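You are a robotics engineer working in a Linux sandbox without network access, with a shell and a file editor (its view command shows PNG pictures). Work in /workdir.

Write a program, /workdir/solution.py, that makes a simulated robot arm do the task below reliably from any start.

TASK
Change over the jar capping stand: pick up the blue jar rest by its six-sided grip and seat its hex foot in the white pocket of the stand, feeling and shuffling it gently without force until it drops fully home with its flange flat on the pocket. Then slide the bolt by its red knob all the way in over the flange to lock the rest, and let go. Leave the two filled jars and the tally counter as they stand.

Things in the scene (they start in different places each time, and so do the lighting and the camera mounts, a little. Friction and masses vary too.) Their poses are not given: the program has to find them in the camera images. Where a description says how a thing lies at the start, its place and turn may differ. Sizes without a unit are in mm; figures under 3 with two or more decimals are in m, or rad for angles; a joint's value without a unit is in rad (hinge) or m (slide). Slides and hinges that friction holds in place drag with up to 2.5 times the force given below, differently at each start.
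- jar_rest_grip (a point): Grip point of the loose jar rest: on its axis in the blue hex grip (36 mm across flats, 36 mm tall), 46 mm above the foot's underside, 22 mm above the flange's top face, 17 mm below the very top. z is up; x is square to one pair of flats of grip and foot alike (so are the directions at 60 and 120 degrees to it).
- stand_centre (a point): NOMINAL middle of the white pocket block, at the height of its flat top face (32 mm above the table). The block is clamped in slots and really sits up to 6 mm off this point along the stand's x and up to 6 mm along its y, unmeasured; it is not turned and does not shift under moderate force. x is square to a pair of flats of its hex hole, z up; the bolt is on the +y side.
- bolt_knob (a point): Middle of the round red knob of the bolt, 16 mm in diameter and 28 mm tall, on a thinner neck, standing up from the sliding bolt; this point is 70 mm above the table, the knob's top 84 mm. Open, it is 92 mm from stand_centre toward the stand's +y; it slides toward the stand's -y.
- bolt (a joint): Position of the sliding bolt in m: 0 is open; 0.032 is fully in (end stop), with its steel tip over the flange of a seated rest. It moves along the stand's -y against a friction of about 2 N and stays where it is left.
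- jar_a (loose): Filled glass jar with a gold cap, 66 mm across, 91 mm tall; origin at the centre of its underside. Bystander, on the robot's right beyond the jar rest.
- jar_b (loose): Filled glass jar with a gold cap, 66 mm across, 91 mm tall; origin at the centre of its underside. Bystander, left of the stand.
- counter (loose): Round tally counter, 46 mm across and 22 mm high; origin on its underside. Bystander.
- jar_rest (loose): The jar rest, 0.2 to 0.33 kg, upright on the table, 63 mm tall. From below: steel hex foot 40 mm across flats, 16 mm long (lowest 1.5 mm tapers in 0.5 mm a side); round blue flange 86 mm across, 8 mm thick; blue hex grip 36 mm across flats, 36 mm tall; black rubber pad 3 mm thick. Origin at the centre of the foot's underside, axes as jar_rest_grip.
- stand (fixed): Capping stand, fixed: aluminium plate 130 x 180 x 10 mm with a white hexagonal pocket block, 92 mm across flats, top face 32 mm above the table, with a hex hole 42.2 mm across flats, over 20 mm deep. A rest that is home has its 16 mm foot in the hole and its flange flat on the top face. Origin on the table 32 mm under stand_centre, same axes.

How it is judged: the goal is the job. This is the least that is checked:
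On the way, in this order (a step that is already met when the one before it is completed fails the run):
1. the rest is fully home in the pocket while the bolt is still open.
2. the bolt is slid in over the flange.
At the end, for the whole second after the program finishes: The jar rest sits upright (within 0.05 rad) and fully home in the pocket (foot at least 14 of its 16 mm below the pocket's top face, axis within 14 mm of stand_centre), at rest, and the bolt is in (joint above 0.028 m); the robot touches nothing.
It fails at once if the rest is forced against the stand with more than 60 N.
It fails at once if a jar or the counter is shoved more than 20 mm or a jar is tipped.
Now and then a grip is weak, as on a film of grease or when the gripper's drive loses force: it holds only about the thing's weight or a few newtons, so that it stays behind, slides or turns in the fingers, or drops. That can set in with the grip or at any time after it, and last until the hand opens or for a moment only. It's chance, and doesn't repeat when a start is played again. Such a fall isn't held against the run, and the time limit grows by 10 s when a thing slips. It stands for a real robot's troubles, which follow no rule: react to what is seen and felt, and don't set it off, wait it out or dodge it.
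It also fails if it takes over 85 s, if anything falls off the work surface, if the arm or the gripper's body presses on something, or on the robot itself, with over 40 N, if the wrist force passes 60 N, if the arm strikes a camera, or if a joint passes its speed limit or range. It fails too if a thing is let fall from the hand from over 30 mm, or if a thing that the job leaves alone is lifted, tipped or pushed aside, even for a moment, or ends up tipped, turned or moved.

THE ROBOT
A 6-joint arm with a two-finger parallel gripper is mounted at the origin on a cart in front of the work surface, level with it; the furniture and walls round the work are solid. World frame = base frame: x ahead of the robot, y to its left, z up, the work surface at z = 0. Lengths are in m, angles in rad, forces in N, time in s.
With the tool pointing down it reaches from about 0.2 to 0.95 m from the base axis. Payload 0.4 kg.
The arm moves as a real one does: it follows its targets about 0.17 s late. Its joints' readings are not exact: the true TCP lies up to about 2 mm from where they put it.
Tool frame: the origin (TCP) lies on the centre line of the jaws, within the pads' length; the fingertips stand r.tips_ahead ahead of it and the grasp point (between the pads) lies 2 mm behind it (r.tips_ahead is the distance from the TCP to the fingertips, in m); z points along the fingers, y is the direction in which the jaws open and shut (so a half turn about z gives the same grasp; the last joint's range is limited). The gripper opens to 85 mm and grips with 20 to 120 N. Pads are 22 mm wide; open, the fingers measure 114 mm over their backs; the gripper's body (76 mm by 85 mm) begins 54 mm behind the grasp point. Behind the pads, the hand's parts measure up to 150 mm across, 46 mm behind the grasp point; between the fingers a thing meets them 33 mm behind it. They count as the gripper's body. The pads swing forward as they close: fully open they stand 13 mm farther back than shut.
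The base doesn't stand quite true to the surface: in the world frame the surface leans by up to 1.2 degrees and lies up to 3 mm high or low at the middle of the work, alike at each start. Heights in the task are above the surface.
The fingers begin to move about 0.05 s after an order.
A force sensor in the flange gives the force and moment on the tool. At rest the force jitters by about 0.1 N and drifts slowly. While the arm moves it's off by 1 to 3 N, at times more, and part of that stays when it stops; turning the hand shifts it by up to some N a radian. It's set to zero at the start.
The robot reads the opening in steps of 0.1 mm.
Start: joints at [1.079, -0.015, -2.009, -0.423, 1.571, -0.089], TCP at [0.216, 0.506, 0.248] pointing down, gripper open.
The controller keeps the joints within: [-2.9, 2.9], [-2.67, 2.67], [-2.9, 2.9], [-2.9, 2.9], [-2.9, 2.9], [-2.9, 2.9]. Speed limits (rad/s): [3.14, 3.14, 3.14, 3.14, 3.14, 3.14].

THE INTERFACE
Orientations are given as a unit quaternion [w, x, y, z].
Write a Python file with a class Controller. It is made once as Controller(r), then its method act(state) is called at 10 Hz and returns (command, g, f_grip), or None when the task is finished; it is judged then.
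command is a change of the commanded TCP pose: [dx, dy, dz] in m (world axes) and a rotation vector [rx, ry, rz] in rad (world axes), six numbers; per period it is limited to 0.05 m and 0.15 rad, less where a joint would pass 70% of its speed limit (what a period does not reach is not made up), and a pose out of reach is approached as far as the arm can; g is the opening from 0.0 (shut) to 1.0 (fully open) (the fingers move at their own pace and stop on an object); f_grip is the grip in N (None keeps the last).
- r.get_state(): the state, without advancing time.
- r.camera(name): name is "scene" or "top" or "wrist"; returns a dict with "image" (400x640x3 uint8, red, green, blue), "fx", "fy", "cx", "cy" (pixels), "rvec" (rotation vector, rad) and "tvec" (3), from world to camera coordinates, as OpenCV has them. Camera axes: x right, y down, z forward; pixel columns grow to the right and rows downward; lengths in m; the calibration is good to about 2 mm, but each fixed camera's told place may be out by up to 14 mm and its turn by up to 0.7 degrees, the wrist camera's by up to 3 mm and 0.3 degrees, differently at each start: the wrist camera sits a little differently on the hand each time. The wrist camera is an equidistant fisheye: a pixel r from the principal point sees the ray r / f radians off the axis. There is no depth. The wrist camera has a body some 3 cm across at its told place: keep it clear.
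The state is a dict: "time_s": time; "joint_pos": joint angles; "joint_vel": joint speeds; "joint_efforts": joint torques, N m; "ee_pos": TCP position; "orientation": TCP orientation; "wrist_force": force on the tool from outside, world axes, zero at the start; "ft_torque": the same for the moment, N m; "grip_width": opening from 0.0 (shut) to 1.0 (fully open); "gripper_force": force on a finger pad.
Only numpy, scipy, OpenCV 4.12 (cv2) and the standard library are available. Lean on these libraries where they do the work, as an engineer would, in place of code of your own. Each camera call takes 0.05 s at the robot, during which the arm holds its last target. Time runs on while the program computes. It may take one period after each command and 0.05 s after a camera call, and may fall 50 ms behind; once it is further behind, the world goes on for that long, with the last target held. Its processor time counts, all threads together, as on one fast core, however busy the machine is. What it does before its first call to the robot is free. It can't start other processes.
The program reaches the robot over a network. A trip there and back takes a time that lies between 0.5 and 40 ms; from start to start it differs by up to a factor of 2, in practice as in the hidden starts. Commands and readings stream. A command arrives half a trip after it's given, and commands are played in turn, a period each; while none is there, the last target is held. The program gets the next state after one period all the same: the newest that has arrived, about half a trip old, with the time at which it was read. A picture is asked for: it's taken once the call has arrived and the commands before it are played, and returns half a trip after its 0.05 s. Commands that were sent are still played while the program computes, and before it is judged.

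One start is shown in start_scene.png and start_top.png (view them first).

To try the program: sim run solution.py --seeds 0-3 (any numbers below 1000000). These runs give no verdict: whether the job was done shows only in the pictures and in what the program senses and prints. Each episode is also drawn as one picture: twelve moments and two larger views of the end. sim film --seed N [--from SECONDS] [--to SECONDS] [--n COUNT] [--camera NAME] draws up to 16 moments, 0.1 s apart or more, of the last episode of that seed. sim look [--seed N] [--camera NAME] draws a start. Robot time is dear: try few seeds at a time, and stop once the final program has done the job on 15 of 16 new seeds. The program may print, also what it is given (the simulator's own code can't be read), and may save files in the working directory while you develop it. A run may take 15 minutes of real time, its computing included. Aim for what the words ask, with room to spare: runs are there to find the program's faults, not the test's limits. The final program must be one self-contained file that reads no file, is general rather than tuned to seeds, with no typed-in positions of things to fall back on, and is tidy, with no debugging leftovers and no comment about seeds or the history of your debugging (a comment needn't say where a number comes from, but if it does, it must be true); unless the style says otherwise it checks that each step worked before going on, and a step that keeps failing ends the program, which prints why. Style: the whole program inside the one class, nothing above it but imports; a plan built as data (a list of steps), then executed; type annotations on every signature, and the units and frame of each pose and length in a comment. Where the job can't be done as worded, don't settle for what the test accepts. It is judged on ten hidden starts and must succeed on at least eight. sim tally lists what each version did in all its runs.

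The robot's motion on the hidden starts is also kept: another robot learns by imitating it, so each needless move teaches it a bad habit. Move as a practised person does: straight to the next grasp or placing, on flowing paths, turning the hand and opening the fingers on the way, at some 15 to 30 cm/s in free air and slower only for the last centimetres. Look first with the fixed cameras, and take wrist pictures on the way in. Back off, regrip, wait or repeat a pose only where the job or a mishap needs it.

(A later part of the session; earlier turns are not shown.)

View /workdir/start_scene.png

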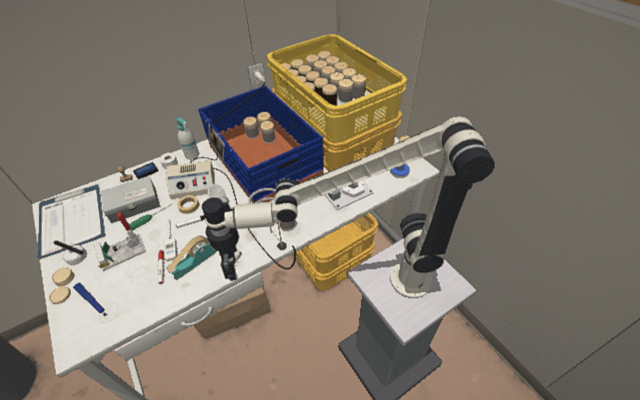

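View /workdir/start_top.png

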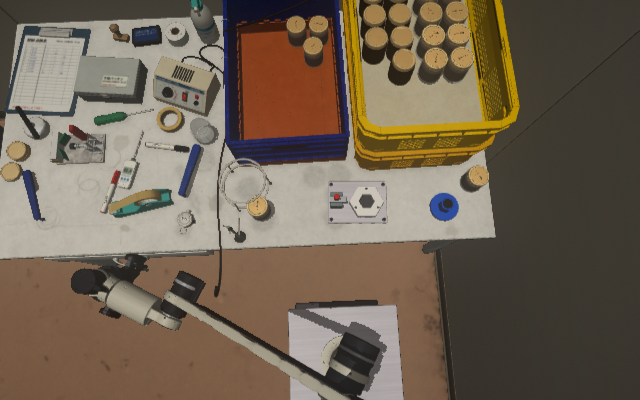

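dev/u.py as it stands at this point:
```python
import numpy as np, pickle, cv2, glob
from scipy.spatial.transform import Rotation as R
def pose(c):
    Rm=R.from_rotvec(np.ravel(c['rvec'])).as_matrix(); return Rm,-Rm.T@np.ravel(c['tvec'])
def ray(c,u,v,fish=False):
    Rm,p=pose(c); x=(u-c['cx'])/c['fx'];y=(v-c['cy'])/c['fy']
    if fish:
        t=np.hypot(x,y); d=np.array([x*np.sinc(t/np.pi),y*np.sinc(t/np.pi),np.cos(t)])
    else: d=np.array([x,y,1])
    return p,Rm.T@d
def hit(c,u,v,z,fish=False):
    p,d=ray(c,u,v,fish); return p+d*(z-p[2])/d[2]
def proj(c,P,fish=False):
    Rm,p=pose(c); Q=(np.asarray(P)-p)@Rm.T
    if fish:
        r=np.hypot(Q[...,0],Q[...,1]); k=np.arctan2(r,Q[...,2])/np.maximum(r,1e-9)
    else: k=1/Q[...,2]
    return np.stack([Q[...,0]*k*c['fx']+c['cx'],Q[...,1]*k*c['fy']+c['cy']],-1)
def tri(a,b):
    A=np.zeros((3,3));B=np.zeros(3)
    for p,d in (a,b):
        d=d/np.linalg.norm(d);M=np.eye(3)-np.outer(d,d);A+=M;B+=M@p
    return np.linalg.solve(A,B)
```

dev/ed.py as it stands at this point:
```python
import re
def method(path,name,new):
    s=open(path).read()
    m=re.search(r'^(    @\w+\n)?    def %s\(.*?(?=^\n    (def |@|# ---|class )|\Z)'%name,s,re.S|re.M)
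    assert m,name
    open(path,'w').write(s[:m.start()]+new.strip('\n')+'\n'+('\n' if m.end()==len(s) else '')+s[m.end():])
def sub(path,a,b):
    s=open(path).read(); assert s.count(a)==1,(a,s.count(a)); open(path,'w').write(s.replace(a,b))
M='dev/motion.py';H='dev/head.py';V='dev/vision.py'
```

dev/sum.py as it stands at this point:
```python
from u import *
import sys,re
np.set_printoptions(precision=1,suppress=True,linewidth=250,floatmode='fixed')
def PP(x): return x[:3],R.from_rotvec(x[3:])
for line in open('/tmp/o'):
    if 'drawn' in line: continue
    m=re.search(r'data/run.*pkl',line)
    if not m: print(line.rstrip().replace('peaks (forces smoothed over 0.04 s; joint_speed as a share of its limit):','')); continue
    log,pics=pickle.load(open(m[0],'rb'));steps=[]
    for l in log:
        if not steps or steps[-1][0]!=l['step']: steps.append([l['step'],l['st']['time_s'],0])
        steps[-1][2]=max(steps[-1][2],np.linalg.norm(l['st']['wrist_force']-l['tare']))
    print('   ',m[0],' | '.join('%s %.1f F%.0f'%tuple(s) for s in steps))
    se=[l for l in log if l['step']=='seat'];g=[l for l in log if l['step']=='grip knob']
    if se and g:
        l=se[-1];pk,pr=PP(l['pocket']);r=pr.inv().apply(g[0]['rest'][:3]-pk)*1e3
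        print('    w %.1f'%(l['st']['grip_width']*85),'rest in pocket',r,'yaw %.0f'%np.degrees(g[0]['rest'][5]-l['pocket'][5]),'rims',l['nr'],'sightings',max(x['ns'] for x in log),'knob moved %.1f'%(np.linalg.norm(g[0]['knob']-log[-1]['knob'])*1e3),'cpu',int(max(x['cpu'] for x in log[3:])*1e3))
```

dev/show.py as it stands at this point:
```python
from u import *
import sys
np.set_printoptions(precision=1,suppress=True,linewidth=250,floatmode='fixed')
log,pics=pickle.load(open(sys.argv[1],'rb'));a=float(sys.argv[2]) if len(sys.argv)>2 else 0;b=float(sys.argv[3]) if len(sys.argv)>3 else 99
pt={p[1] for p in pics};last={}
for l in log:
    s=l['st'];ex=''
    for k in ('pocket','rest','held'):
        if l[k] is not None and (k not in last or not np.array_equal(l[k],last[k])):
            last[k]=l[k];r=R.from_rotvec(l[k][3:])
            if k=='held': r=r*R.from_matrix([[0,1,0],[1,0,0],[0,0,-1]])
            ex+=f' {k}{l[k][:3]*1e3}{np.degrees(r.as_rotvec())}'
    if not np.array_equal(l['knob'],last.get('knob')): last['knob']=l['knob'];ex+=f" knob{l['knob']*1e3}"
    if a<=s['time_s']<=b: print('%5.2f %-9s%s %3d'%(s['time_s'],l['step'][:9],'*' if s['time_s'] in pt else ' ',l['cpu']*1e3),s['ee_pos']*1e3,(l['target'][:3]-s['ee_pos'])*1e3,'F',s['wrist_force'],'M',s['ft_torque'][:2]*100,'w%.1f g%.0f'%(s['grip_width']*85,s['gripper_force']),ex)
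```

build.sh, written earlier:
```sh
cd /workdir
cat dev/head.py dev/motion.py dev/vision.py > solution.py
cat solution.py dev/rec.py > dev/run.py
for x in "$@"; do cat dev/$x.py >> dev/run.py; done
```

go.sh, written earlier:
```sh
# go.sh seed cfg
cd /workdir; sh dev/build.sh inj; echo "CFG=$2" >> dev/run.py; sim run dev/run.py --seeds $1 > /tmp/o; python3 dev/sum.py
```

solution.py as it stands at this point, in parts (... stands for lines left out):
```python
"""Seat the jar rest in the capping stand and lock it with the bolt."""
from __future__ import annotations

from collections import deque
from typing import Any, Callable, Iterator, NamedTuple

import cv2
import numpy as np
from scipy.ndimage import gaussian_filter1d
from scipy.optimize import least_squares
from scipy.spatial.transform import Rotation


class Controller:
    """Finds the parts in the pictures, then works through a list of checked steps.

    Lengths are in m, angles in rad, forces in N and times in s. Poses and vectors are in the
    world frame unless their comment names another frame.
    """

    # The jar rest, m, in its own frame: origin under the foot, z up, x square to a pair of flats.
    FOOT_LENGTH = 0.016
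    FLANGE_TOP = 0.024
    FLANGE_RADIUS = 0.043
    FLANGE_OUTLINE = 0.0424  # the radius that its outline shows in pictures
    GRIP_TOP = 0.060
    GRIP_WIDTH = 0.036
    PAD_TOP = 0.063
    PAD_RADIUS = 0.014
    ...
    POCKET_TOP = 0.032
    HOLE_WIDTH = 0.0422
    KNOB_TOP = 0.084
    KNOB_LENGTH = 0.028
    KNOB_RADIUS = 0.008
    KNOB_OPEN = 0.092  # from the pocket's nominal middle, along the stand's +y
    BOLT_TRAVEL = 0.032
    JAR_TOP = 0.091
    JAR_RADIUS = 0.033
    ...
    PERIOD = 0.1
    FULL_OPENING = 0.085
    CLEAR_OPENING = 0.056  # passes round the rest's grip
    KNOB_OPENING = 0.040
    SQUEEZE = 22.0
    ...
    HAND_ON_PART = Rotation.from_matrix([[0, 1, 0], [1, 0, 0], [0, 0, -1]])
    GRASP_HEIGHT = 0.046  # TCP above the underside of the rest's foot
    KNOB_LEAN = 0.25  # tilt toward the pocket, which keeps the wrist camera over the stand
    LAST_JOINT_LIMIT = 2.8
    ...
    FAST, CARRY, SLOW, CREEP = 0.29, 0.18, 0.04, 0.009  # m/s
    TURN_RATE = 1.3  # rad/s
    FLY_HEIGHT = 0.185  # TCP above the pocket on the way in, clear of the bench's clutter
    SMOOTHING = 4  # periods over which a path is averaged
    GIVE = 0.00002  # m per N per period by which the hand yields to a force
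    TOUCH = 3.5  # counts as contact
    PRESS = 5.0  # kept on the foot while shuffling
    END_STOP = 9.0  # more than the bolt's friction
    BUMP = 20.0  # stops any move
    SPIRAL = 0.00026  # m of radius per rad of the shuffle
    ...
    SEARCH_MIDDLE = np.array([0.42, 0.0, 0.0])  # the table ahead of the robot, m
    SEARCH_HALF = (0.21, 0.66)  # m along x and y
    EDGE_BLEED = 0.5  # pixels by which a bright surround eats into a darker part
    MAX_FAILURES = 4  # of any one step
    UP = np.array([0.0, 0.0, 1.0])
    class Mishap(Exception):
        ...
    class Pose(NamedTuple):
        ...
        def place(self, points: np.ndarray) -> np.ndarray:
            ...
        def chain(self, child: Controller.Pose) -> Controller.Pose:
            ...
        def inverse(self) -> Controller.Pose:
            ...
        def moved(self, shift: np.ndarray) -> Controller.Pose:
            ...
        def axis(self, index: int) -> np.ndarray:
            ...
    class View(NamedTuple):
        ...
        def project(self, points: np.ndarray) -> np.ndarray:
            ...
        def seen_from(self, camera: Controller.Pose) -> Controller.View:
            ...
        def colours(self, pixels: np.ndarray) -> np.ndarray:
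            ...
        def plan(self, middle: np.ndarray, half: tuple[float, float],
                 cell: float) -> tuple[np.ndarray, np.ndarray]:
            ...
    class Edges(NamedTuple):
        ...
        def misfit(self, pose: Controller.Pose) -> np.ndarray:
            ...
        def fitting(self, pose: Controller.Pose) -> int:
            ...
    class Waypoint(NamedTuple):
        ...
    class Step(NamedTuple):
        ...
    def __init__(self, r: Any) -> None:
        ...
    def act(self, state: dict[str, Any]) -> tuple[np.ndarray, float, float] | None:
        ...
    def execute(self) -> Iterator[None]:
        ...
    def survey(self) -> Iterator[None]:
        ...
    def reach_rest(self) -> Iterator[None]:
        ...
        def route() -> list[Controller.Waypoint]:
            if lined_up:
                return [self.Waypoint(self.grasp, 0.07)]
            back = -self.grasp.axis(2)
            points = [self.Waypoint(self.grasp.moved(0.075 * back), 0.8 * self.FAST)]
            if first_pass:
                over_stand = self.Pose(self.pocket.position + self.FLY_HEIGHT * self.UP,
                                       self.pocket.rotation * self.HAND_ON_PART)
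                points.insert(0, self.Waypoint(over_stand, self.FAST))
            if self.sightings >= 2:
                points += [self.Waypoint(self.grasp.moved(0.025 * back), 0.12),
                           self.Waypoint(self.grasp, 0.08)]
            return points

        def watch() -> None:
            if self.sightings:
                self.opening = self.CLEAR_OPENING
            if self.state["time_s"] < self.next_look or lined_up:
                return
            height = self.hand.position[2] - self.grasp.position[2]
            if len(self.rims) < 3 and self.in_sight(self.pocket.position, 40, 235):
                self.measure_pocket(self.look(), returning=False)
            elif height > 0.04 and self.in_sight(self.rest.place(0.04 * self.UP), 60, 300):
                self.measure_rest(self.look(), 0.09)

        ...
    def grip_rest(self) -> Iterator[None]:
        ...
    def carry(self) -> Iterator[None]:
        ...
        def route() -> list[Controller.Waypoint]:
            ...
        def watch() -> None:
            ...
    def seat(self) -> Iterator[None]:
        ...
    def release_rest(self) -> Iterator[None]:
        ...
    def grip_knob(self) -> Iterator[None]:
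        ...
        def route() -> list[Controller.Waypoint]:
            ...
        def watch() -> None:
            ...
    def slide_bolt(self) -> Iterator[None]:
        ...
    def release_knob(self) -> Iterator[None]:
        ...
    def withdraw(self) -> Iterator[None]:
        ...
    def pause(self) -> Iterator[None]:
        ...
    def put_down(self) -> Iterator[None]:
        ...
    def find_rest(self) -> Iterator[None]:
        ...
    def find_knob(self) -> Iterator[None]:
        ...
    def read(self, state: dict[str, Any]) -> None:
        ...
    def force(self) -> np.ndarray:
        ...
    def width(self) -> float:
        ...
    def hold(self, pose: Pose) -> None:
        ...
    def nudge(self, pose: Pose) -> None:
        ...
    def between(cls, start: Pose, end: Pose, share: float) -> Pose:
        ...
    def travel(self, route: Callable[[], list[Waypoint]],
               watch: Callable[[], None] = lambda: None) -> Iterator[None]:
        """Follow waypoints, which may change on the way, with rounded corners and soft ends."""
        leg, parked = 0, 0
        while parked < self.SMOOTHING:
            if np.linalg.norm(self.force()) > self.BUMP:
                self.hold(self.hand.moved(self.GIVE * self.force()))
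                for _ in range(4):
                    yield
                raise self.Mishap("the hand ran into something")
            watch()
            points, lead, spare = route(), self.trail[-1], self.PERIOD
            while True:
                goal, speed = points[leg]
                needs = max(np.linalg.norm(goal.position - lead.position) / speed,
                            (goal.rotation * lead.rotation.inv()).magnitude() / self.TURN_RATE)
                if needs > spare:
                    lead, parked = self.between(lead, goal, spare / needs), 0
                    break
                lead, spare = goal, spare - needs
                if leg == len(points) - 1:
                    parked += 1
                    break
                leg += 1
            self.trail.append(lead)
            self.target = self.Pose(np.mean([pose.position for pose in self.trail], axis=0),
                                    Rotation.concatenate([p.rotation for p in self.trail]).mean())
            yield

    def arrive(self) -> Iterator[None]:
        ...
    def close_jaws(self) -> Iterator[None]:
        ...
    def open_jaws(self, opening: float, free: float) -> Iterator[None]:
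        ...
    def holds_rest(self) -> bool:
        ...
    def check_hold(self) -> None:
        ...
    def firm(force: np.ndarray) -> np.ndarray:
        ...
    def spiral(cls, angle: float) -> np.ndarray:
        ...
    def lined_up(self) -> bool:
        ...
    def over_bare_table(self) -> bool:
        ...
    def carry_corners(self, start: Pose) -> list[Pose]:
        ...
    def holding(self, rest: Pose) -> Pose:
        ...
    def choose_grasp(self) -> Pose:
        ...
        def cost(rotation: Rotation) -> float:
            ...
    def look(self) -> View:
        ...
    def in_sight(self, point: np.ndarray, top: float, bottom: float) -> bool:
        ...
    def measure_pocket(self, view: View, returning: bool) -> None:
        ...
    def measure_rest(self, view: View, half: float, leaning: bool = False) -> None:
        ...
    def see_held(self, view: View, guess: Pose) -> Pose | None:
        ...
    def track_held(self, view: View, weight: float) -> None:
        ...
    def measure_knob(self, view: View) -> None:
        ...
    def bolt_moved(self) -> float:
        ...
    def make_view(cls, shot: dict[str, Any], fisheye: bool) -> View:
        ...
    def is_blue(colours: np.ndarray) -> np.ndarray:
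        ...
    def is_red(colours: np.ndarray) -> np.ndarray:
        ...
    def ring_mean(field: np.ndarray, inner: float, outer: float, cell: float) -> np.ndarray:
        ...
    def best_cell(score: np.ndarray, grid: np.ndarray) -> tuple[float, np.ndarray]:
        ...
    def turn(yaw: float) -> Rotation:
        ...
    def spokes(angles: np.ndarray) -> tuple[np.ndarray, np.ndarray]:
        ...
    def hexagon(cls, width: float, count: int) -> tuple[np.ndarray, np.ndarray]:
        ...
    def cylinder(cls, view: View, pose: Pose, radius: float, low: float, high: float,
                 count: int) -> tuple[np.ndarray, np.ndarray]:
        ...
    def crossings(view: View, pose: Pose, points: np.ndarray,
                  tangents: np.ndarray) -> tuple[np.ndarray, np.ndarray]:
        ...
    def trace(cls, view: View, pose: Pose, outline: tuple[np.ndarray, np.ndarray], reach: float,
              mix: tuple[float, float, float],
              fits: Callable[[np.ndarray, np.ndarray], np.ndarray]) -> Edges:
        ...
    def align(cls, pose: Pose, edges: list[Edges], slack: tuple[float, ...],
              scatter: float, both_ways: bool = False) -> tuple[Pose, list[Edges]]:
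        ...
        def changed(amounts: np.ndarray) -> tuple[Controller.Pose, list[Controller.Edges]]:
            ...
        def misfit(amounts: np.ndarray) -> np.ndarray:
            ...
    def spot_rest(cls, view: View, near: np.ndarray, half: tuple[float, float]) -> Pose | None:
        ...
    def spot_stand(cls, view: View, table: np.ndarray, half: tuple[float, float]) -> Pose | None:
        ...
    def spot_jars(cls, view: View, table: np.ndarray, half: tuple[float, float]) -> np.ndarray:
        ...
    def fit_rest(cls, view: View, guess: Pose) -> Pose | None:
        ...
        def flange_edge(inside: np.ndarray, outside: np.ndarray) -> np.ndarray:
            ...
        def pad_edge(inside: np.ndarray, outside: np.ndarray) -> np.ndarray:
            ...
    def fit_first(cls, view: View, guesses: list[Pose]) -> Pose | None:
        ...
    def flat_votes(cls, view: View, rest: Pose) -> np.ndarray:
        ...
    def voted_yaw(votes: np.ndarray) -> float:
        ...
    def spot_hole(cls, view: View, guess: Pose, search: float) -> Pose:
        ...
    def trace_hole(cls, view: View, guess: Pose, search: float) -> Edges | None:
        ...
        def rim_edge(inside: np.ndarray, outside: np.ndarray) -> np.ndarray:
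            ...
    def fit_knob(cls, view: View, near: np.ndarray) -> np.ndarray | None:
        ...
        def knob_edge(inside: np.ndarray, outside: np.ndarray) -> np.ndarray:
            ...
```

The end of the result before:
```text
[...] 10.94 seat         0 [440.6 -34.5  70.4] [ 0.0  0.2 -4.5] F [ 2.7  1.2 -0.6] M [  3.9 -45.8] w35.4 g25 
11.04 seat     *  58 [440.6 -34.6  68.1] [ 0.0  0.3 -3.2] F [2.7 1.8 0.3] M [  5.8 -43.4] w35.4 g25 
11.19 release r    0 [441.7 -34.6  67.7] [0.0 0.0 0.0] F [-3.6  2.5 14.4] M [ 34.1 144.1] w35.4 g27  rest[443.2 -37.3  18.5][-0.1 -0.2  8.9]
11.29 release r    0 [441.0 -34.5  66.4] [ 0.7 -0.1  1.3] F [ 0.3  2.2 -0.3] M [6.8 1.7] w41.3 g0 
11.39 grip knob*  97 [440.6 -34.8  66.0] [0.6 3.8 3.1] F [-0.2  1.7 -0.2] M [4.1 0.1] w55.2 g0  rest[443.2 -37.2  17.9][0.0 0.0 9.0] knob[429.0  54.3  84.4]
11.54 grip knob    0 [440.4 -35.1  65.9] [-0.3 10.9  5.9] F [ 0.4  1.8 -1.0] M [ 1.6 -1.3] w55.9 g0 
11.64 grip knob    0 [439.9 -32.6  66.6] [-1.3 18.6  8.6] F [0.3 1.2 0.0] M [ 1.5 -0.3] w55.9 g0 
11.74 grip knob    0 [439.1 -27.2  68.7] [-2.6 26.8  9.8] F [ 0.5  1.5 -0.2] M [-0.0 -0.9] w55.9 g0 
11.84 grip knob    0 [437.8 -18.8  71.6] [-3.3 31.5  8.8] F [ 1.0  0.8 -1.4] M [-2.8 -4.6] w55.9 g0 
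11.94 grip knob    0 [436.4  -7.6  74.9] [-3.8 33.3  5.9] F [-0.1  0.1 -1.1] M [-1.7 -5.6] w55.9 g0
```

```bash
cd /workdir && cat > dev/t_sight.py <<'E'
from u import *
import glob,sys
sys.path.insert(0,'.')
from solution import Controller as C
def PP(x): return C.Pose(x[:3],R.from_rotvec(x[3:]))
for f in sorted(glob.glob('data/run_*.pkl')):
    log,pics=pickle.load(open(f,'rb'))
    if 'nr' not in log[0]: continue
    v=C.make_view([p for p in pics if p[0]=='wrist'][0][3],True)
    pt={p[1] for p in pics}; o=[]
    for l in log[2:]:
        if l['step']!='reach rest': break
        if l['st']['time_s']<1.9: continue
        h=C.Pose(np.array(l['st']['ee_pos']),R.from_quat(np.roll(l['st']['orientation'],-1)))
        w=v.seen_from(h.chain(PP(l['mount'])))
        o.append('%.1f%s p%d r%d n%d/%d h%d'%(l['st']['time_s'],'*' if l['st']['time_s'] in pt else '',w.project(l['pocket'][:3])[1],w.project(l['rest'][:3]+[0,0,.04])[1],l['nr'],l['ns'],1e3*(h.position[2]-l['grasp'][2])))
    print(f,' | '.join(o[:20]))
E
python3 dev/t_sight.py
```

```text
data/run_177662.pkl 1.9 p239 r369 n0/0 h179 | 2.0* p220 r361 n1/0 h176 | 2.1 p198 r352 n1/0 h174 | 2.2 p185 r348 n1/0 h171 | 2.4* p167 r341 n2/0 h166 | 2.5 p141 r330 n2/0 h161 | 2.6 p126 r325 n2/0 h155 | 2.7 p106 r317 n2/0 h146 | 2.8 p83 r308 n2/0 h138 | 2.9* p57 r300 n2/1 h123 | 3.1 p23 r284 n2/1 h111 | 3.2 p5 r277 n2/1 h105 | 3.3* p-20 r264 n2/2 h97 | 3.4 p-52 r248 n2/2 h87 | 3.5 p-68 r237 n2/2 h83 | 3.6* p-81 r229 n2/3 h77 | 3.8 p-93 r222 n2/3 h67 | 3.9 p-101 r220 n2/3 h60 | 4.0* p-109 r223 n2/4 h50 | 4.1 p-120 r232 n2/4 h36
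data/run_177791.pkl 1.9 p276 r410 n0/0 h182 | 2.0 p260 r403 n0/0 h178 | 2.1 p242 r395 n0/0 h176 | 2.2* p221 r386 n1/0 h174 | 2.4 p192 r373 n1/0 h171 | 2.5 p176 r366 n1/0 h168 | 2.6* p157 r359 n2/0 h166 | 2.7 p130 r349 n2/0 h158 | 2.8 p114 r344 n2/0 h153 | 2.9* p92 r336 n3/0 h146 | 3.1 p62 r326 n3/0 h137 | 3.2 p44 r319 n3/0 h131 | 3.3 p21 r310 n3/0 h124 | 3.4* p-1 r301 n3/1 h114 | 3.5 p-33 r286 n3/1 h104 | 3.6 p-49 r280 n3/1 h97 | 3.7* p-72 r268 n3/2 h91 | 3.9 p-101 r254 n3/2 h86 | 4.0 p-115 r246 n3/2 h83 | 4.1* p-126 r235 n3/3 h81
data/run_178021.pkl 1.9 p260 r404 n0/0 h180 | 2.0 p243 r397 n0/0 h177 | 2.1* p234 r395 n1/0 h174 | 2.2 p208 r384 n1/0 h171 | 2.4 p192 r378 n1/0 h168 | 2.5* p174 r372 n1/0 h164 | 2.6 p144 r361 n1/0 h158 | 2.7 p128 r356 n1/0 h153 | 2.8* p104 r349 n2/0 h147 | 3.0 p72 r339 n2/0 h138 | 3.1 p54 r333 n2/0 h132 | 3.2 p30 r325 n2/0 h124 | 3.3 p5 r315 n2/0 h117 | 3.4 p-20 r302 n2/0 h110 | 3.5* p-46 r289 n2/1 h101 | 3.6 p-79 r268 n2/1 h92 | 3.7 p-97 r255 n2/1 h88 | 3.8* p-114 r240 n2/2 h82 | 4.0 p-131 r225 n2/2 h78 | 4.1 p-135 r220 n2/2 h76
data/run_178310.pkl 
data/run_178361.pkl 1.9 p245 r323 n0/0 h181 | 2.0* p229 r312 n1/0 h178 | 2.1 p208 r300 n1/0 h174 | 2.2 p198 r295 n1/0 h173 | 2.4* p183 r288 n2/0 h170 | 2.5 p165 r279 n2/0 h164 | 2.6 p158 r277 n2/0 h157 | 2.7* p145 r271 n3/0 h147 | 2.9 p124 r261 n3/0 h132 | 3.0 p112 r255 n3/0 h123 | 3.1* p95 r248 n3/1 h110 | 3.2 p71 r233 n3/1 h95 | 3.3 p57 r226 n3/1 h88 | 3.4* p39 r217 n3/2 h81 | 3.6 p21 r211 n3/2 h77 | 3.7 p13 r210 n3/2 h75 | 3.8* p8 r210 n3/3 h73 | 3.9 p4 r214 n3/3 h65 | 4.0 p1 r220 n3/3 h56 | 4.1* p-1 r227 n3/4 h45
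data/run_178466.pkl 1.9* p212 r392 n1/0 h178 | 2.1 p182 r380 n1/0 h174 | 2.2 p166 r374 n1/0 h171 | 2.3* p147 r368 n2/0 h166 | 2.4 p118 r359 n2/0 h158 | 2.5 p100 r354 n2/0 h153 | 2.6* p78 r347 n3/0 h146 | 2.8 p48 r337 n3/0 h138 | 2.9 p28 r330 n3/0 h132 | 3.0 p5 r321 n3/0 h126 | 3.1 p-18 r311 n3/0 h119 | 3.2* p-43 r298 n3/1 h107 | 3.3 p-73 r281 n3/1 h98 | 3.4 p-90 r270 n3/1 h91 | 3.5* p-108 r254 n3/2 h85 | 3.7 p-127 r232 n3/2 h80 | 3.8 p-135 r223 n3/2 h77 | 3.9* p-142 r219 n3/3 h71 | 4.0 p-151 r217 n3/3 h63 | 4.1 p-157 r222 n3/3 h54
data/run_180114.pkl 1.9 p276 r369 n0/0 h182 | 2.0 p262 r361 n0/0 h178 | 2.1 p246 r351 n0/0 h177 | 2.2* p217 r332 n1/0 h175 | 2.4 p190 r315 n1/0 h172 | 2.5 p174 r305 n1/0 h168 | 2.5* p155 r294 n2/0 h164 | 2.7 p131 r282 n2/0 h152 | 2.8 p117 r276 n2/0 h143 | 2.9* p98 r268 n2/1 h126 | 3.1 p69 r255 n2/1 h111 | 3.2 p54 r246 n2/1 h102 | 3.3* p36 r233 n2/2 h93 | 3.4 p21 r219 n2/2 h84 | 3.5 p16 r213 n2/2 h81 | 3.6* p11 r211 n2/3 h78 | 3.8 p4 r214 n2/3 h71 | 3.9 p-2 r217 n2/3 h65 | 4.0* p-9 r222 n2/4 h56 | 4.1 p-21 r231 n2/4 h42
data/run_180126.pkl 1.9 p291 r413 n0/0 h183 | 2.0 p278 r409 n0/0 h182 | 2.1 p264 r405 n0/0 h179 | 2.2 p248 r401 n0/0 h176 | 2.3* p236 r396 n1/0 h175 | 2.5 p210 r388 n1/0 h173 | 2.6 p195 r384 n1/0 h171 | 2.7* p178 r379 n2/0 h167 | 2.8 p151 r372 n2/0 h161 | 2.9 p134 r368 n2/0 h156 | 3.0* p113 r361 n3/0 h150 | 3.2 p82 r351 n3/0 h142 | 3.3 p64 r347 n3/0 h137 | 3.4 p40 r338 n3/0 h131 | 3.5 p15 r329 n3/0 h124 | 3.6 p-9 r319 n3/0 h118 | 3.7 p-34 r306 n3/0 h112 | 3.8* p-59 r299 n3/1 h98 | 3.9 p-88 r280 n3/1 h90 | 4.0 p-102 r267 n3/1 h86
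data/run_180529.pkl 1.9 p260 r415 n0/0 h179 | 2.0 p244 r411 n0/0 h177 | 2.1* p240 r410 n1/0 h175 | 2.2 p215 r403 n1/0 h173 | 2.4 p200 r399 n1/0 h170 | 2.5* p181 r393 n2/0 h166 | 2.6 p152 r384 n2/0 h161 | 2.7 p136 r380 n2/0 h158 | 2.8 p115 r374 n2/0 h153 | 2.9 p92 r368 n2/0 h147 | 3.0 p67 r360 n2/0 h141 | 3.1 p41 r353 n2/0 h133 | 3.2 p14 r344 n2/0 h126 | 3.3 p-10 r334 n2/0 h120 | 3.4 p-36 r323 n2/0 h114 | 3.5 p-60 r311 n2/0 h108 | 3.6* p-84 r299 n2/1 h100 | 3.8 p-112 r278 n2/1 h92 | 3.9 p-128 r264 n2/1 h88 | 4.0* p-142 r248 n2/2 h83
data/run_180548.pkl 1.9 p343 r396 n0/0 h186 | 2.0 p333 r389 n0/0 h185 | 2.1 p323 r383 n0/0 h183 | 2.2 p313 r376 n0/0 h180 | 2.3 p300 r368 n0/0 h179 | 2.4 p286 r358 n0/0 h178 | 2.5 p271 r348 n0/0 h177 | 2.6 p253 r336 n0/0 h176 | 2.7 p235 r323 n0/0 h175 | 2.8* p215 r309 n1/0 h173 | 3.0 p190 r291 n1/0 h168 | 3.0 p174 r282 n1/0 h162 | 3.1* p157 r272 n2/0 h154 | 3.3 p134 r259 n2/0 h139 | 3.4 p121 r254 n2/0 h128 | 3.5* p102 r244 n2/1 h109 | 3.7 p75 r230 n2/1 h93 | 3.8 p59 r222 n2/1 h85 | 3.9* p47 r217 n2/2 h79 | 4.0 p37 r213 n2/2 h76
data/run_184033.pkl 1.9 p252 r407 n0/0 h180 | 2.0 p236 r404 n0/0 h177 | 2.1* p232 r405 n1/0 h175 | 2.2 p208 r399 n1/0 h172 | 2.4 p193 r396 n1/0 h170 | 2.5* p175 r392 n2/0 h166 | 2.6 p146 r384 n2/0 h159 | 2.7 p131 r382 n2/0 h155 | 2.8* p111 r377 n3/0 h149 | 3.0 p80 r368 n3/0 h142 | 3.1 p62 r363 n3/0 h138 | 3.2 p38 r355 n3/0 h132 | 3.3 p14 r347 n3/0 h127 | 3.4 p-10 r338 n3/0 h121 | 3.5 p-34 r327 n3/0 h115 | 3.6 p-58 r314 n3/0 h110 | 3.7 p-80 r301 n3/0 h104 | 3.8* p-100 r289 n3/1 h93 | 3.9 p-125 r267 n3/1 h86 | 4.0 p-140 r253 n3/1 h82
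data/run_184100.pkl 
data/run_185223.pkl 1.9 p309 r372 n0/0 h184 | 2.0 p296 r365 n0/0 h181 | 2.1 p282 r357 n0/0 h178 | 2.2 p265 r347 n0/0 h177 | 2.3 p246 r336 n0/0 h176 | 2.4* p211 r314 n1/0 h174 | 2.6 p182 r295 n1/0 h170 | 2.7 p166 r285 n1/0 h165 | 2.8* p147 r275 n2/0 h156 | 2.9 p122 r263 n2/0 h141 | 3.0 p109 r258 n2/0 h130 | 3.1* p89 r248 n3/0 h117 | 3.3 p60 r234 n3/0 h99 | 3.4 p45 r226 n3/0 h91
data/run_186034.pkl 1.9 p254 r410 n0/0 h180 | 2.0 p238 r406 n0/0 h177 | 2.1* p243 r407 n1/0 h175 | 2.2 p218 r400 n1/0 h172 | 2.4 p203 r395 n1/0 h169 | 2.5* p186 r390 n2/0 h166 | 2.6 p157 r381 n2/0 h161 | 2.7 p140 r377 n2/0 h157 | 2.8* p120 r371 n3/0 h151 | 3.0 p87 r361 n3/0 h143 | 3.1 p68 r355 n3/0 h138 | 3.2 p44 r347 n3/0 h133 | 3.3 p18 r338 n3/0 h127 | 3.4 p-7 r330 n3/0 h119 | 3.5 p-34 r319 n3/0 h112 | 3.6 p-60 r305 n3/0 h106 | 3.7* p-84 r295 n3/1 h93 | 3.8 p-114 r273 n3/1 h86 | 3.9 p-129 r258 n3/1 h82 | 4.0* p-142 r242 n3/2 h79
```

```bash
cd /workdir && cat > dev/e9.py <<'E'
from ed import *
import os; os.chdir('/workdir')
def anyf(a,b):
    for p in (H,M,V):
        if a in open(p).read(): return sub(p,a,b)
    raise SystemExit('missing '+a)
anyf('''                           self.Waypoint(self.grasp, 0.08)]
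            return points
''','''                           self.Waypoint(self.grasp, 0.08)]
            else:  # ease on down, still clear of the rest, until it has been made out
                points.append(self.Waypoint(self.grasp.moved(0.06 * back), 0.02))
            return points
''')
anyf('''            if self.state["time_s"] < self.next_look or lined_up:
                return
            height = self.hand.position[2] - self.grasp.position[2]
            if len(self.rims) < 3 and self.in_sight(self.pocket.position, 40, 235):
                self.measure_pocket(self.look(), returning=False)
            elif height > 0.04 and self.in_sight(self.rest.place(0.04 * self.UP), 60, 300):
                self.measure_rest(self.look(), 0.09)
''','''            rest_shows = (self.hand.position[2] > self.grasp.position[2] + 0.04
                          and self.in_sight(self.rest.place(0.04 * self.UP), 60, 300))
            due = self.next_look - 0.1 * (rest_shows and self.sightings < 2)
            if self.state["time_s"] < due or lined_up:
                return
            rims_wanted = 2 if rest_shows else 3
            if len(self.rims) < rims_wanted and self.in_sight(self.pocket.position, 40, 235):
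                self.measure_pocket(self.look(), returning=False)
            elif rest_shows:
                self.measure_rest(self.look(), 0.09)
''')
anyf('''            points, lead, spare = route(), self.trail[-1], self.PERIOD
''','''            points, lead, spare = route(), self.trail[-1], self.PERIOD
            leg = min(leg, len(points) - 1)
''')
anyf('''"""Seat the jar rest in the capping stand and lock it with the bolt."""
''','')
anyf('''    """Finds the parts in the pictures, then works through a list of checked steps.

''','''    """Seats the jar rest in the capping stand and locks it with the bolt.

    It finds the parts in the pictures and works through a plan, a list of checked steps.
''')
E
cd dev && python3 e9.py && cd .. && sh dev/build.sh && sim run dev/run.py --seeds 56 > /tmp/o; python3 dev/sum.py; python3 dev/show.py data/run_185223.pkl 2.2 5.2
```

```text
seed 56: ran (14.48 s)
   {'wrist_N': 16.62, 'joint_speed': 0.37}
  printed:
    13.2 s: the rest is seated and the bolt is in.
    data/run_185223.pkl survey 0.0 F0 | reach rest 0.1 F4 | grip rest 4.7 F9 | carry 5.0 F5 | seat 7.3 F1 | release rest 8.9 F4 | grip knob 9.1 F5 | slide bolt 10.8 F17 | release knob 12.0 F16 | withdraw 12.2 F2
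    w 35.4 rest in pocket [  0.4  -0.3 -15.5] yaw 1 rims 4 sightings 4 knob moved 29.8 cpu 132
1 run
 2.20 reach res    0 [406.4  56.1 223.4] [ 29.7 -70.7  -4.5] F [ 0.2  3.0 -1.6] M [ 5.7 -1.6] w85.0 g0 
 2.30 reach res    1 [417.7  29.3 222.2] [ 28.4 -68.4  -7.6] F [ 1.2  1.1 -0.3] M [ 3.8 -1.3] w85.0 g0 
 2.40 reach res*  92 [428.9   2.6 220.8] [ 25.4 -63.9 -13.9] F [-0.1  0.6 -0.1] M [ 5.4 -2.1] w85.0 g0  pocket[442.7 -39.7  28.4][0.0 0.0 8.5] rest[ 484.7 -171.7    0.0][0.0 0.0 0.0]
 2.56 reach res    2 [442.2 -30.9 216.5] [ 18.7 -50.2 -20.6] F [ 1.3  1.1 -0.9] M [ 5.4 -2.2] w85.0 g0 
 2.66 reach res*  60 [449.4 -48.7 211.5] [ 16.4 -50.1 -29.9] F [1.5 1.9 0.4] M [ 6.2 -1.3] w85.0 g0  pocket[442.8 -37.9  32.4][0.0 0.0 8.3]
 2.81 reach res    1 [457.7 -73.8 200.1] [ 12.6 -42.5 -33.0] F [1.1 3.4 0.9] M [6.9 0.1] w85.0 g0 
 2.91 reach res*  84 [463.0 -86.5 190.2] [ 11.3 -44.8 -35.4] F [-0.3  2.8 -0.2] M [11.7 -5.6] w85.0 g0  rest[ 485.9 -171.4    2.0][  0.0   0.0 -22.0]
 3.06 reach res    0 [ 467.7 -109.5  173.2] [ 10.0 -34.2 -28.6] F [ 1.5  1.7 -2.4] M [ 5.9 -5.1] w85.0 g0 
 3.16 reach res*  69 [ 471.7 -120.4  163.3] [  8.8 -33.2 -26.6] F [0.8 3.2 0.6] M [ 6.8 -1.4] w79.4 g0  rest[ 486.2 -170.8    2.7][  0.0   0.0 -22.0]
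 3.31 reach res    0 [ 475.0 -138.7  150.0] [  7.8 -22.0 -19.0] F [ 0.6  0.5 -1.7] M [ 3.8 -4.4] w58.8 g0 
 3.41 reach res    2 [ 478.1 -146.1  143.2] [  6.4 -19.8 -19.5] F [ 0.5  3.9 -0.2] M [ 7.7 -1.9] w55.9 g0 
 3.51 reach res*  63 [ 479.9 -155.2  136.8] [  5.7 -14.0 -22.0] F [-0.5  2.1 -0.8] M [ 1.1 -1.6] w55.9 g0  rest[ 485.9 -170.7    3.1][  0.0   0.0 -22.0]
 3.66 reach res    0 [ 482.4 -163.2  127.9] [  3.7  -7.6 -23.6] F [ 0.4  2.5 -0.3] M [ 7.4 -4.0] w55.9 g0 
 3.76 reach res    1 [ 483.8 -166.7  121.3] [  2.2  -4.1 -29.1] F [1.6 4.1 0.8] M [ 8.6 -2.9] w55.9 g0 
 3.86 reach res*  67 [ 486.0 -169.6  113.7] [ -0.1  -1.1 -32.3] F [0.1 3.9 0.4] M [ 9.0 -1.7] w55.9 g0  rest[ 485.5 -170.7    3.5][  0.0   0.0 -22.0]
 4.02 reach res    0 [ 487.4 -170.8   99.8] [ -1.6   0.1 -28.3] F [-1.2  3.5 -0.6] M [9.7 0.2] w55.9 g0 
 4.12 reach res    0 [ 487.7 -170.8   90.8] [ -2.1   0.1 -28.1] F [-0.0  4.0 -0.1] M [ 9.5 -3.1] w55.9 g0 
 4.22 reach res    0 [ 487.5 -170.5   80.7] [ -2.0  -0.2 -24.2] F [-0.2  3.7 -0.3] M [10.8 -0.7] w55.9 g0 
 4.32 reach res    1 [ 487.2 -170.3   71.2] [ -1.7  -0.4 -19.1] F [ 0.5  3.9 -0.3] M [10.4 -1.7] w55.9 g0 
 4.42 reach res    0 [ 487.1 -170.0   63.6] [ -1.6  -0.7 -13.8] F [ 1.0  2.8 -0.2] M [ 9.9 -2.9] w55.9 g0 
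 4.52 reach res    0 [ 487.2 -169.7   58.1] [-1.7 -1.0 -8.7] F [ 0.6  3.7 -0.3] M [ 8.7 -2.4] w55.9 g0 
 4.62 reach res    0 [ 487.2 -169.5   54.6] [-1.7 -1.2 -5.2] F [ 0.4  3.4 -0.6] M [ 9.9 -1.3] w55.9 g0 
 4.72 grip rest    0 [ 487.4 -169.4   53.0] [-1.9 -1.3 -3.6] F [ 1.1  3.5 -0.6] M [10.4 -3.2] w55.9 g0 
 4.82 grip rest    0 [ 487.5 -169.3   52.5] [ 0.0 -0.0  1.0] F [ 1.4  3.4 -0.5] M [ 8.5 -3.8] w50.1 g0 
 4.92 grip rest    0 [ 487.6 -169.4   52.5] [-0.1  0.1  1.0] F [1.0 5.4 8.7] M [ 2.4 19.5] w35.4 g17 
 5.02 carry    *  67 [ 487.8 -169.1   52.6] [-0.3 -0.2  3.7] F [1.4 2.9 0.9] M [ 6.7 -3.3] w35.4 g24  held[-0.9  0.8 49.2][-0.0 -0.0  1.0]
 5.17 carry        1 [ 487.6 -169.0   52.6] [-0.1 -0.2  9.2] F [1.8 2.2 1.6] M [ -0.5 -18.5] w35.4 g24
```

```bash
cd /workdir && sh dev/go.sh 41 "dict(drop=0.055,n=5,w=0.040)"; sh dev/go.sh 42 "dict(drop=0.02,n=5,w=0.040)"; ls *.png | head -30
```

```text
seed 41: ran (20.25 s)
   {'wrist_N': 12.52, 'joint_speed': 0.36}
  printed:
    drop 7.2667
    8.0 s, seat: the rest is no longer to be seen between the jaws
    18.9 s: the rest is seated and the bolt is in.
    data/run_181060.pkl survey 0.0 F0 | reach rest 0.1 F4 | grip rest 5.0 F9 | carry 5.3 F4 | R:seat 8.0 F3 | reach rest 9.7 F3 | grip rest 11.5 F8 | carry 11.8 F4 | seat 13.0 F3 | release rest 14.8 F5 | grip knob 15.0 F10 | slide bolt 16.7 F10 | release knob 17.8 F12 | withdraw 18.0 F2
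    w 35.4 rest in pocket [  0.5  -0.1 -16.7] yaw -1 rims 5 sightings 6 knob moved 30.6 cpu 158
1 run
seed 42: ran (16.42 s)
   {'wrist_N': 14.08, 'joint_speed': 0.32}
  printed:
    drop 7.6167
    15.1 s: the rest is seated and the bolt is in.
    data/run_177406.pkl survey 0.0 F0 | reach rest 0.1 F3 | grip rest 5.1 F15 | carry 5.4 F6 | seat 9.1 F3 | release rest 11.0 F8 | grip knob 11.2 F15 | slide bolt 12.9 F12 | release knob 14.0 F11 | withdraw 14.2 F2
    w 34.7 rest in pocket [  0.6   0.2 -16.2] yaw 0 rims 5 sightings 4 knob moved 29.2 cpu 133
1 run
start_scene.png
start_top.png
```

```bash
cd /workdir && python3 dev/show.py data/run_181060.pkl 7 13.2; echo; python3 dev/show.py data/run_177406.pkl 7.4 11.3; cat /tmp/o; sim tally | tail -3
```

```text
 7.02 carry    * 143 [434.7 -51.9  98.9] [ 9.6 43.5  0.5] F [-0.6 -3.4 -3.3] M [-5.5  3.6] w35.4 g23  pocket[452.9  32.8  37.4][ 0.0  0.0 12.9] held[-0.7 -0.2 49.2][0.0 0.0 0.3]
 7.17 carry        1 [439.2 -28.7  99.8] [ 8.6 37.4 -0.8] F [ 0.2 -1.5 -2.2] M [-7.4  1.8] w35.4 g23 
 7.27 carry        0 [441.7 -17.2  99.8] [ 8.7 38.6 -2.1] F [-0.2 -3.4 -2.3] M [-26.6   9.0] w35.4 g23 
 7.37 carry    *  96 [445.3  -0.4  99.7] [ 6.9 30.0 -2.4] F [-0.3 -1.2  0.0] M [-4.8  2.9] w39.6 g0  held[-0.3 -0.3 57.8][-0.0 -0.0 -0.0]
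 7.53 carry        0 [449.2  19.1  98.9] [ 3.8 14.2 -1.7] F [ 0.2 -1.7  0.9] M [-9.4  3.6] w40.0 g0 
 7.62 carry        1 [450.8  25.0  98.1] [ 2.2  8.2 -0.9] F [-0.6 -2.0  0.6] M [-12.5  11.0] w40.0 g0 
 7.72 carry    * 158 [452.1  29.8  97.5] [0.9 3.3 0.7] F [ 0.6 -2.1  0.6] M [-12.8   5.4] w40.0 g0 
 7.88 carry    *  24 [452.8  33.2  97.1] [ 0.3 -0.1  1.1] F [-0.3 -2.1  0.1] M [-12.4  10.4] w40.0 g0 
 8.03 R:seat   *  73 [453.4  32.7  97.6] [ 0.0  0.0 -0.9] F [-0.4 -1.3  1.6] M [-5.9  8.9] w34.3 g15 
 8.18 R:seat   * 103 [453.7  32.5  97.9] [-0.3  0.2 -2.0] F [-0.4 -1.0  0.9] M [-4.7  6.1] w33.7 g19 
 8.32 R:seat   * 154 [454.1  32.5  97.7] [0.0 0.0 0.0] F [-1.4 -1.4  3.5] M [-9.4 35.5] w33.7 g19  rest[456.8  16.6  37.2][  0.0   0.0 -27.0] held[-16.1  -1.0  60.6][ 0.0 -2.7 -0.0]
 8.47 R:seat       0 [454.3  32.8  97.0] [-0.2 -0.4  0.8] F [-1.4 -1.4 -0.8] M [-5.9  6.7] w39.6 g0 
 8.57 R:seat   *  81 [454.3  32.8  97.0] [-0.2 -0.3  0.8] F [-0.3 -1.3 -0.3] M [-5.3  2.5] w54.2 g0  rest[457.3  16.5  37.0][  0.0   0.0 -12.0]
 8.73 R:seat   *  69 [454.1  32.8  96.8] [-0.0 -0.3  1.0] F [-0.1 -1.6 -0.2] M [-6.3  1.2] w55.9 g0  rest[457.3  16.3  37.0][  0.0   0.0 -12.0]
 8.88 R:seat       0 [454.0  32.8  96.7] [ 0.1 -0.3  5.6] F [-0.3 -1.4  0.3] M [-6.5  1.4] w55.9 g0 
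 8.98 R:seat       1 [453.7  32.9  96.8] [ 0.4 -0.4 14.5] F [ 0.3 -1.2  0.2] M [-5.5 -0.5] w55.9 g0 
 9.08 R:seat       0 [453.0  32.9  99.1] [ 1.1 -0.5 25.6] F [ 0.3 -1.6  0.1] M [-5.6 -0.5] w55.9 g0 
 9.18 R:seat       0 [453.2  32.9 106.0] [ 1.2 -2.3 34.9] F [-0.5 -1.3 -0.1] M [-3.5  3.0] w55.9 g0 
 9.28 R:seat       0 [453.6  32.9 117.0] [ 1.6 -6.3 35.6] F [-0.1 -2.3 -0.3] M [-6.6  1.1] w55.9 g0 
 9.38 R:seat       0 [454.2  32.6 130.7] [  1.8 -10.0  29.0] F [-0.0 -1.6 -0.5] M [-4.6  0.2] w55.9 g0 
 9.48 R:seat       0 [454.9  31.5 143.6] [  1.9 -13.0  18.8] F [ 0.3 -1.1  1.3] M [-6.0  1.3] w55.9 g0 
 9.58 R:seat       0 [455.7  28.4 153.2] [  1.6 -12.0   9.2] F [ 0.5 -1.8 -0.6] M [-7.3  0.1] w55.9 g0 
 9.68 reach res*  70 [456.4  23.6 158.6] [ 0.9 -7.3  3.5] F [ 0.2 -1.2 -0.3] M [-5.5  3.4] w55.9 g0  rest[457.3  16.7  37.7][  0.0   0.0 -12.0]
 9.83 reach res    1 [457.0  17.1 161.1] [ 0.4 -0.7  0.5] F [-0.0 -3.5 -0.2] M [-21.4   0.1] w55.9 g0 
 9.93 reach res    0 [457.1  16.4 161.3] [ 0.3  0.1 -0.6] F [-0.3 -0.8 -0.1] M [-4.1  2.2] w55.9 g0 
10.03 reach res*  60 [457.1  16.1 161.3] [ 0.3  0.5 -3.4] F [-1.0 -2.5  0.2] M [-7.5  2.1] w55.9 g0  rest[457.5  16.8  37.9][  0.0   0.0 -12.0]
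10.18 reach res    2 [457.2  16.1 161.4] [ 0.3  0.6 -9.0] F [ 0.6 -1.8  0.6] M [-5.5  0.6] w55.9 g0 
10.28 reach res    0 [458.4  16.0 160.9] [ -0.8   0.8 -16.8] F [-1.4 -0.6 -1.1] M [-3.4  2.4] w55.9 g0 
10.38 reach res*  74 [459.7  15.9 158.2] [ -2.0   0.9 -25.1] F [-0.2 -2.1  0.1] M [-6.4  2.9] w55.9 g0  rest[458.0  16.5  37.5][  0.0   0.0 -12.0]
10.53 reach res    0 [459.8  15.9 149.5] [ -2.0   0.8 -28.0] F [-0.3 -1.0 -0.1] M [-4.2  2.4] w55.9 g0 
10.63 reach res    1 [460.0  15.8 141.2] [ -2.0   0.7 -30.2] F [-0.5 -0.6 -0.9] M [-1.5  0.7] w55.9 g0 
10.73 reach res*  81 [459.6  15.9 130.2] [ -1.4   0.6 -28.8] F [-0.3 -0.8  0.5] M [-4.8  1.7] w55.9 g0  rest[458.3  16.6  37.4][  0.0   0.0 -12.0]
10.88 reach res    0 [459.4  15.9 116.2] [ -1.1   0.6 -22.7] F [ 0.9 -1.9  0.7] M [-5.7 -0.1] w55.9 g0 
10.98 reach res    0 [459.3  16.0 107.7] [ -0.9   0.6 -19.5] F [-0.8 -1.9  0.7] M [-5.3  1.2] w55.9 g0 
11.08 reach res    0 [458.8  16.0  99.1] [ -0.4   0.5 -14.3] F [-0.6 -2.7 -0.3] M [-6.3  2.3] w55.9 g0 
11.18 reach res    0 [458.6  16.3  92.2] [-0.1  0.3 -8.8] F [ 1.1 -1.0  0.4] M [-5.4  1.0] w55.9 g0 
11.28 reach res    0 [458.5  16.5  87.5] [-0.0  0.1 -4.1] F [-0.1 -1.7  0.4] M [-7.3  0.6] w55.9 g0 
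11.38 reach res    0 [458.5  16.7  84.8] [-0.0 -0.1 -1.4] F [ 0.1 -2.0 -0.2] M [-8.2 -0.6] w55.9 g0 
11.48 grip rest    1 [458.6  16.8  83.8] [-0.1 -0.3 -0.3] F [ 0.7 -1.8  0.5] M [-7.7 -1.4] w55.9 g0 
11.58 grip rest    0 [458.7  16.9  83.5] [-0.2 -0.3  1.0] F [ 0.3 -1.7  0.5] M [-7.9  0.1] w50.1 g0 
11.68 grip rest    1 [458.7  17.0  83.4] [-0.2 -0.4  1.0] F [-3.6 -1.7  7.0] M [-1.6 57.3] w35.4 g16 
11.78 carry    *  66 [458.8  16.9  83.5] [-0.2 -0.3  3.7] F [ 0.4 -1.5  2.4] M [-9.2 -3.5] w35.4 g26  held[-0.6 -0.1 46.3][-0.0 -0.0 -1.0]
11.93 carry        1 [458.5  17.0  83.5] [-0.0  0.1  6.7] F [ 0.1 -1.4  0.4] M [ -8.2 -12.1] w35.4 g26 
12.03 carry        1 [457.3  17.1  83.9] [1.1 0.7 9.4] F [-1.2 -1.4 -2.9] M [-5.6  4.4] w35.4 g25 
12.13 carry        1 [456.7  17.4  86.1] [ 1.4  1.4 10.3] F [-1.1 -1.7 -2.7] M [-5.2  2.0] w35.4 g25 
12.23 carry        2 [455.8  18.0  88.5] [0.8 4.8 8.0] F [-1.3 -1.6 -2.9] M [-3.3  2.3] w35.4 g25 
12.33 carry    *  66 [455.4  19.0  91.2] [-0.1  7.5  4.1] F [-0.0 -2.4 -2.1] M [-5.6  0.4] w35.4 g25  held[-0.6 -0.1 46.3][-0.0 -0.0 -1.0]
12.49 carry        1 [454.9  22.4  93.5] [-0.9  7.6 -0.5] F [-1.1 -1.3 -3.2] M [-9.0  2.3] w35.4 g25 
12.59 carry        0 [454.9  25.1  93.9] [-1.9  8.0 -3.3] F [-0.9 -1.1 -2.7] M [-7.9  2.7] w35.4 g25 
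12.69 carry    *  73 [454.4  28.3  93.6] [-1.5  5.0 -5.3] F [-0.5 -2.6 -1.9] M [-10.2   5.2] w35.4 g25  held[-0.6 -0.1 46.3][-0.0 -0.0 -1.0]
12.84 carry        0 [453.4  32.8  91.7] [-0.6  0.6 -4.7] F [ 0.3 -1.6 -3.1] M [-7.9  1.9] w35.4 g25 
12.94 carry        1 [453.1  34.8  89.8] [-0.2 -1.4 -3.1] F [ 0.1 -1.9 -3.2] M [-4.4  1.7] w35.4 g25 
13.04 seat         0 [452.9  35.1  88.0] [ 0.0 -1.8 -2.2] F [-0.5 -1.1 -2.6] M [-4.0  2.9] w35.4 g25 
13.14 seat         0 [452.9  34.6  86.9] [-0.0 -1.3 -2.1] F [-0.5 -1.6 -2.0] M [-5.2  1.0] w35.4 g25 

 7.47 carry    *  70 [423.6 -74.3  95.5] [ 3.2 23.6 -3.8] F [-0.1  0.1 -3.2] M [12.3 -3.8] w35.4 g23  held[-1.9 -1.3 48.4][0.0 0.0 0.2]
 7.62 carry        1 [426.0 -58.9  95.0] [ 0.9  8.7 -5.5] F [ 0.4  0.4 -3.2] M [-0.8  0.9] w35.4 g23 
 7.72 carry        1 [427.3 -53.8  93.9] [-0.4  3.6 -5.8] F [ 0.1 -0.2  1.1] M [ 1.6 -1.2] w39.6 g0 
 7.82 carry    * 131 [427.9 -51.3  92.0] [-0.8  0.4 -3.6] F [ 0.2 -1.0  0.0] M [ 0.8 -0.9] w40.0 g0  held[-0.6 -2.4 62.9][  0.1 -11.9  -1.0]
 7.97 carry        0 [427.4 -50.3  89.1] [-0.1 -2.0  0.6] F [-0.4 -0.0  1.1] M [ 4.8 -1.8] w40.0 g0 
 8.07 carry        0 [427.3 -50.2  88.6] [ 0.4 -4.3  3.2] F [ 0.3 -0.2  1.6] M [ 6.3 -4.1] w40.0 g0 
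 8.17 carry    *  97 [425.5 -50.2  86.9] [ 2.4 -5.8  7.7] F [-0.4  0.7 -0.1] M [2.1 0.4] w40.0 g0  held[-2.5  0.3 66.7][-0.0 -0.0  1.0]
 8.32 carry        0 [426.4 -53.5  89.0] [ 1.3 -2.7  8.3] F [-0.4  1.1 -0.2] M [13.9 14.2] w34.7 g26 
 8.42 carry        0 [426.3 -55.0  90.9] [0.8 0.1 9.3] F [ 0.7  0.1 -3.8] M [ -6.3 -23.1] w34.7 g25 
 8.52 carry    *  93 [426.5 -56.0  93.8] [0.3 2.4 9.3] F [-0.1  1.1 -3.9] M [-0.9 -9.3] w34.7 g25  held[-1.8 -1.3 68.9][-0.0 -2.9  0.0]
 8.67 carry        2 [426.5 -55.7  98.2] [0.1 2.7 7.4] F [-0.0  1.2 -3.5] M [-1.4 -3.5] w34.7 g25 
 8.77 carry        0 [427.0 -55.0 101.2] [-0.1  2.0  5.9] F [-0.1  0.5 -3.2] M [-0.8 -3.3] w34.7 g25 
 8.87 carry    *  48 [427.3 -54.0 104.0] [0.0 0.3 4.0] F [ 0.2  0.4 -3.6] M [-9.2  0.4] w34.7 g25  held[-1.8 -1.3 68.9][ 0.0 -2.9  0.0]
 9.02 carry        0 [427.0 -52.7 106.1] [ 0.4 -1.1  2.1] F [ 0.5  0.6 -3.3] M [-6.8 -0.0] w34.7 g25 
 9.12 seat         0 [426.6 -52.3 106.4] [ 0.8 -1.5  0.9] F [ 0.7  0.1 -3.4] M [-5.0  1.3] w34.7 g25 
 9.22 seat         0 [427.0 -52.4 107.1] [ 0.4 -1.3 -0.7] F [ 0.8 -0.1 -2.5] M [-5.7 -1.6] w34.7 g25 
 9.32 seat         0 [427.2 -53.2 107.3] [ 0.2 -0.5 -1.8] F [ 0.9 -0.7 -3.7] M [-11.9  -0.1] w34.7 g25 
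 9.42 seat     *  53 [427.2 -53.3 107.1] [ 0.2 -0.4 -2.5] F [ 0.7 -0.2 -2.7] M [-7.6 -0.7] w34.7 g25 
 9.57 seat         1 [427.7 -53.4 106.4] [-0.4 -0.3 -2.7] F [ 0.2  0.1 -3.3] M [-8.8  1.1] w34.7 g25 
 9.67 seat         0 [428.1 -53.5 105.7] [-0.7 -0.2 -2.9] F [-0.4  0.1 -3.5] M [-8.8  1.1] w34.7 g25 
 9.77 seat         0 [428.4 -53.6 105.0] [-1.1 -0.1 -3.1] F [-0.4 -0.2 -3.1] M [-6.9  0.8] w34.7 g25 
 9.87 seat         1 [428.7 -53.7 104.3] [-1.3  0.0 -3.2] F [-1.8 -0.2 -1.1] M [-2.4 40.1] w34.7 g25 
 9.97 seat     *  44 [428.3 -53.6 103.0] [-1.0 -0.1 -2.9] F [-0.6  0.1 -2.9] M [-6.0 28.3] w34.7 g25 
10.12 seat         1 [428.1 -53.5 101.6] [-0.8 -0.2 -3.9] F [ 0.1  0.1 -2.5] M [-6.7  4.7] w34.7 g25 
10.22 seat         0 [428.1 -53.5 100.6] [-0.8 -0.3 -5.3] F [-0.4  0.1 -2.5] M [-5.6 -0.3] w34.7 g25 
10.32 seat         0 [427.9 -53.4  98.8] [-0.5 -0.3 -5.9] F [-0.2 -0.0 -2.3] M [-5.3 -1.1] w34.7 g25 
10.42 seat         0 [427.7 -53.4  96.5] [-0.3 -0.4 -6.0] F [-0.6 -0.1 -3.5] M [-7.7  0.8] w34.7 g25 
10.52 seat     *  48 [427.6 -53.3  94.1] [-0.2 -0.4 -4.4] F [ 0.6  0.0 -3.1] M [-6.5  0.1] w34.7 g25 
10.68 seat         1 [427.4 -53.3  90.9] [-0.1 -0.4 -2.2] F [ 0.3  0.1 -3.4] M [-7.4 -0.6] w34.7 g25 
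10.78 seat         1 [427.5 -53.3  89.9] [-0.2 -0.4 -2.1] F [ 0.1 -0.3 -3.3] M [-7.0 -0.3] w34.7 g25 
10.88 seat         0 [427.6 -53.4  89.1] [-0.3 -0.3 -2.2] F [-0.9 -0.0 -0.5] M [-4.3 20.1] w34.7 g25 
10.97 release r    0 [428.2 -53.5  88.9] [0.0 0.0 0.0] F [-1.8  0.3  4.3] M [ 7.0 65.1] w34.7 g25  rest[426.9 -52.1  20.0][-0.0 -0.1  7.8]
11.07 release r    0 [428.4 -53.5  88.4] [-0.1 -0.0  0.5] F [ 0.0  0.1 -0.1] M [-5.7  1.9] w40.6 g0 
11.18 grip knob* 132 [428.4 -53.5  88.3] [-0.4  3.2  0.4] F [0.4 0.5 0.1] M [-2.6  0.1] w54.9 g0  rest[426.4 -52.0  20.1][0.0 0.0 8.0] knob[419.6  31.5  88.3]
seed 42: ran (16.42 s)
  peaks (forces smoothed over 0.04 s; joint_speed as a share of its limit): {'wrist_N': 14.08, 'joint_speed': 0.32}
  printed:
    drop 7.6167
    15.1 s: the rest is seated and the bolt is in.
    data/run_177406.pkl
seed 42 drawn, picture: /workdir/pics/film_22_42.png
1 run
version 13, dev/run.py: 1 runs, on seeds 41; peak wrist force 12 N, highest fall 7 mm, largest shift of a thing to be left alone 0 mm
version 14, dev/run.py: 1 runs, on seeds 42; peak wrist force 14 N, highest fall 4 mm, largest shift of a thing to be left alone 0 mm
The program as it stands hasn't run.
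```

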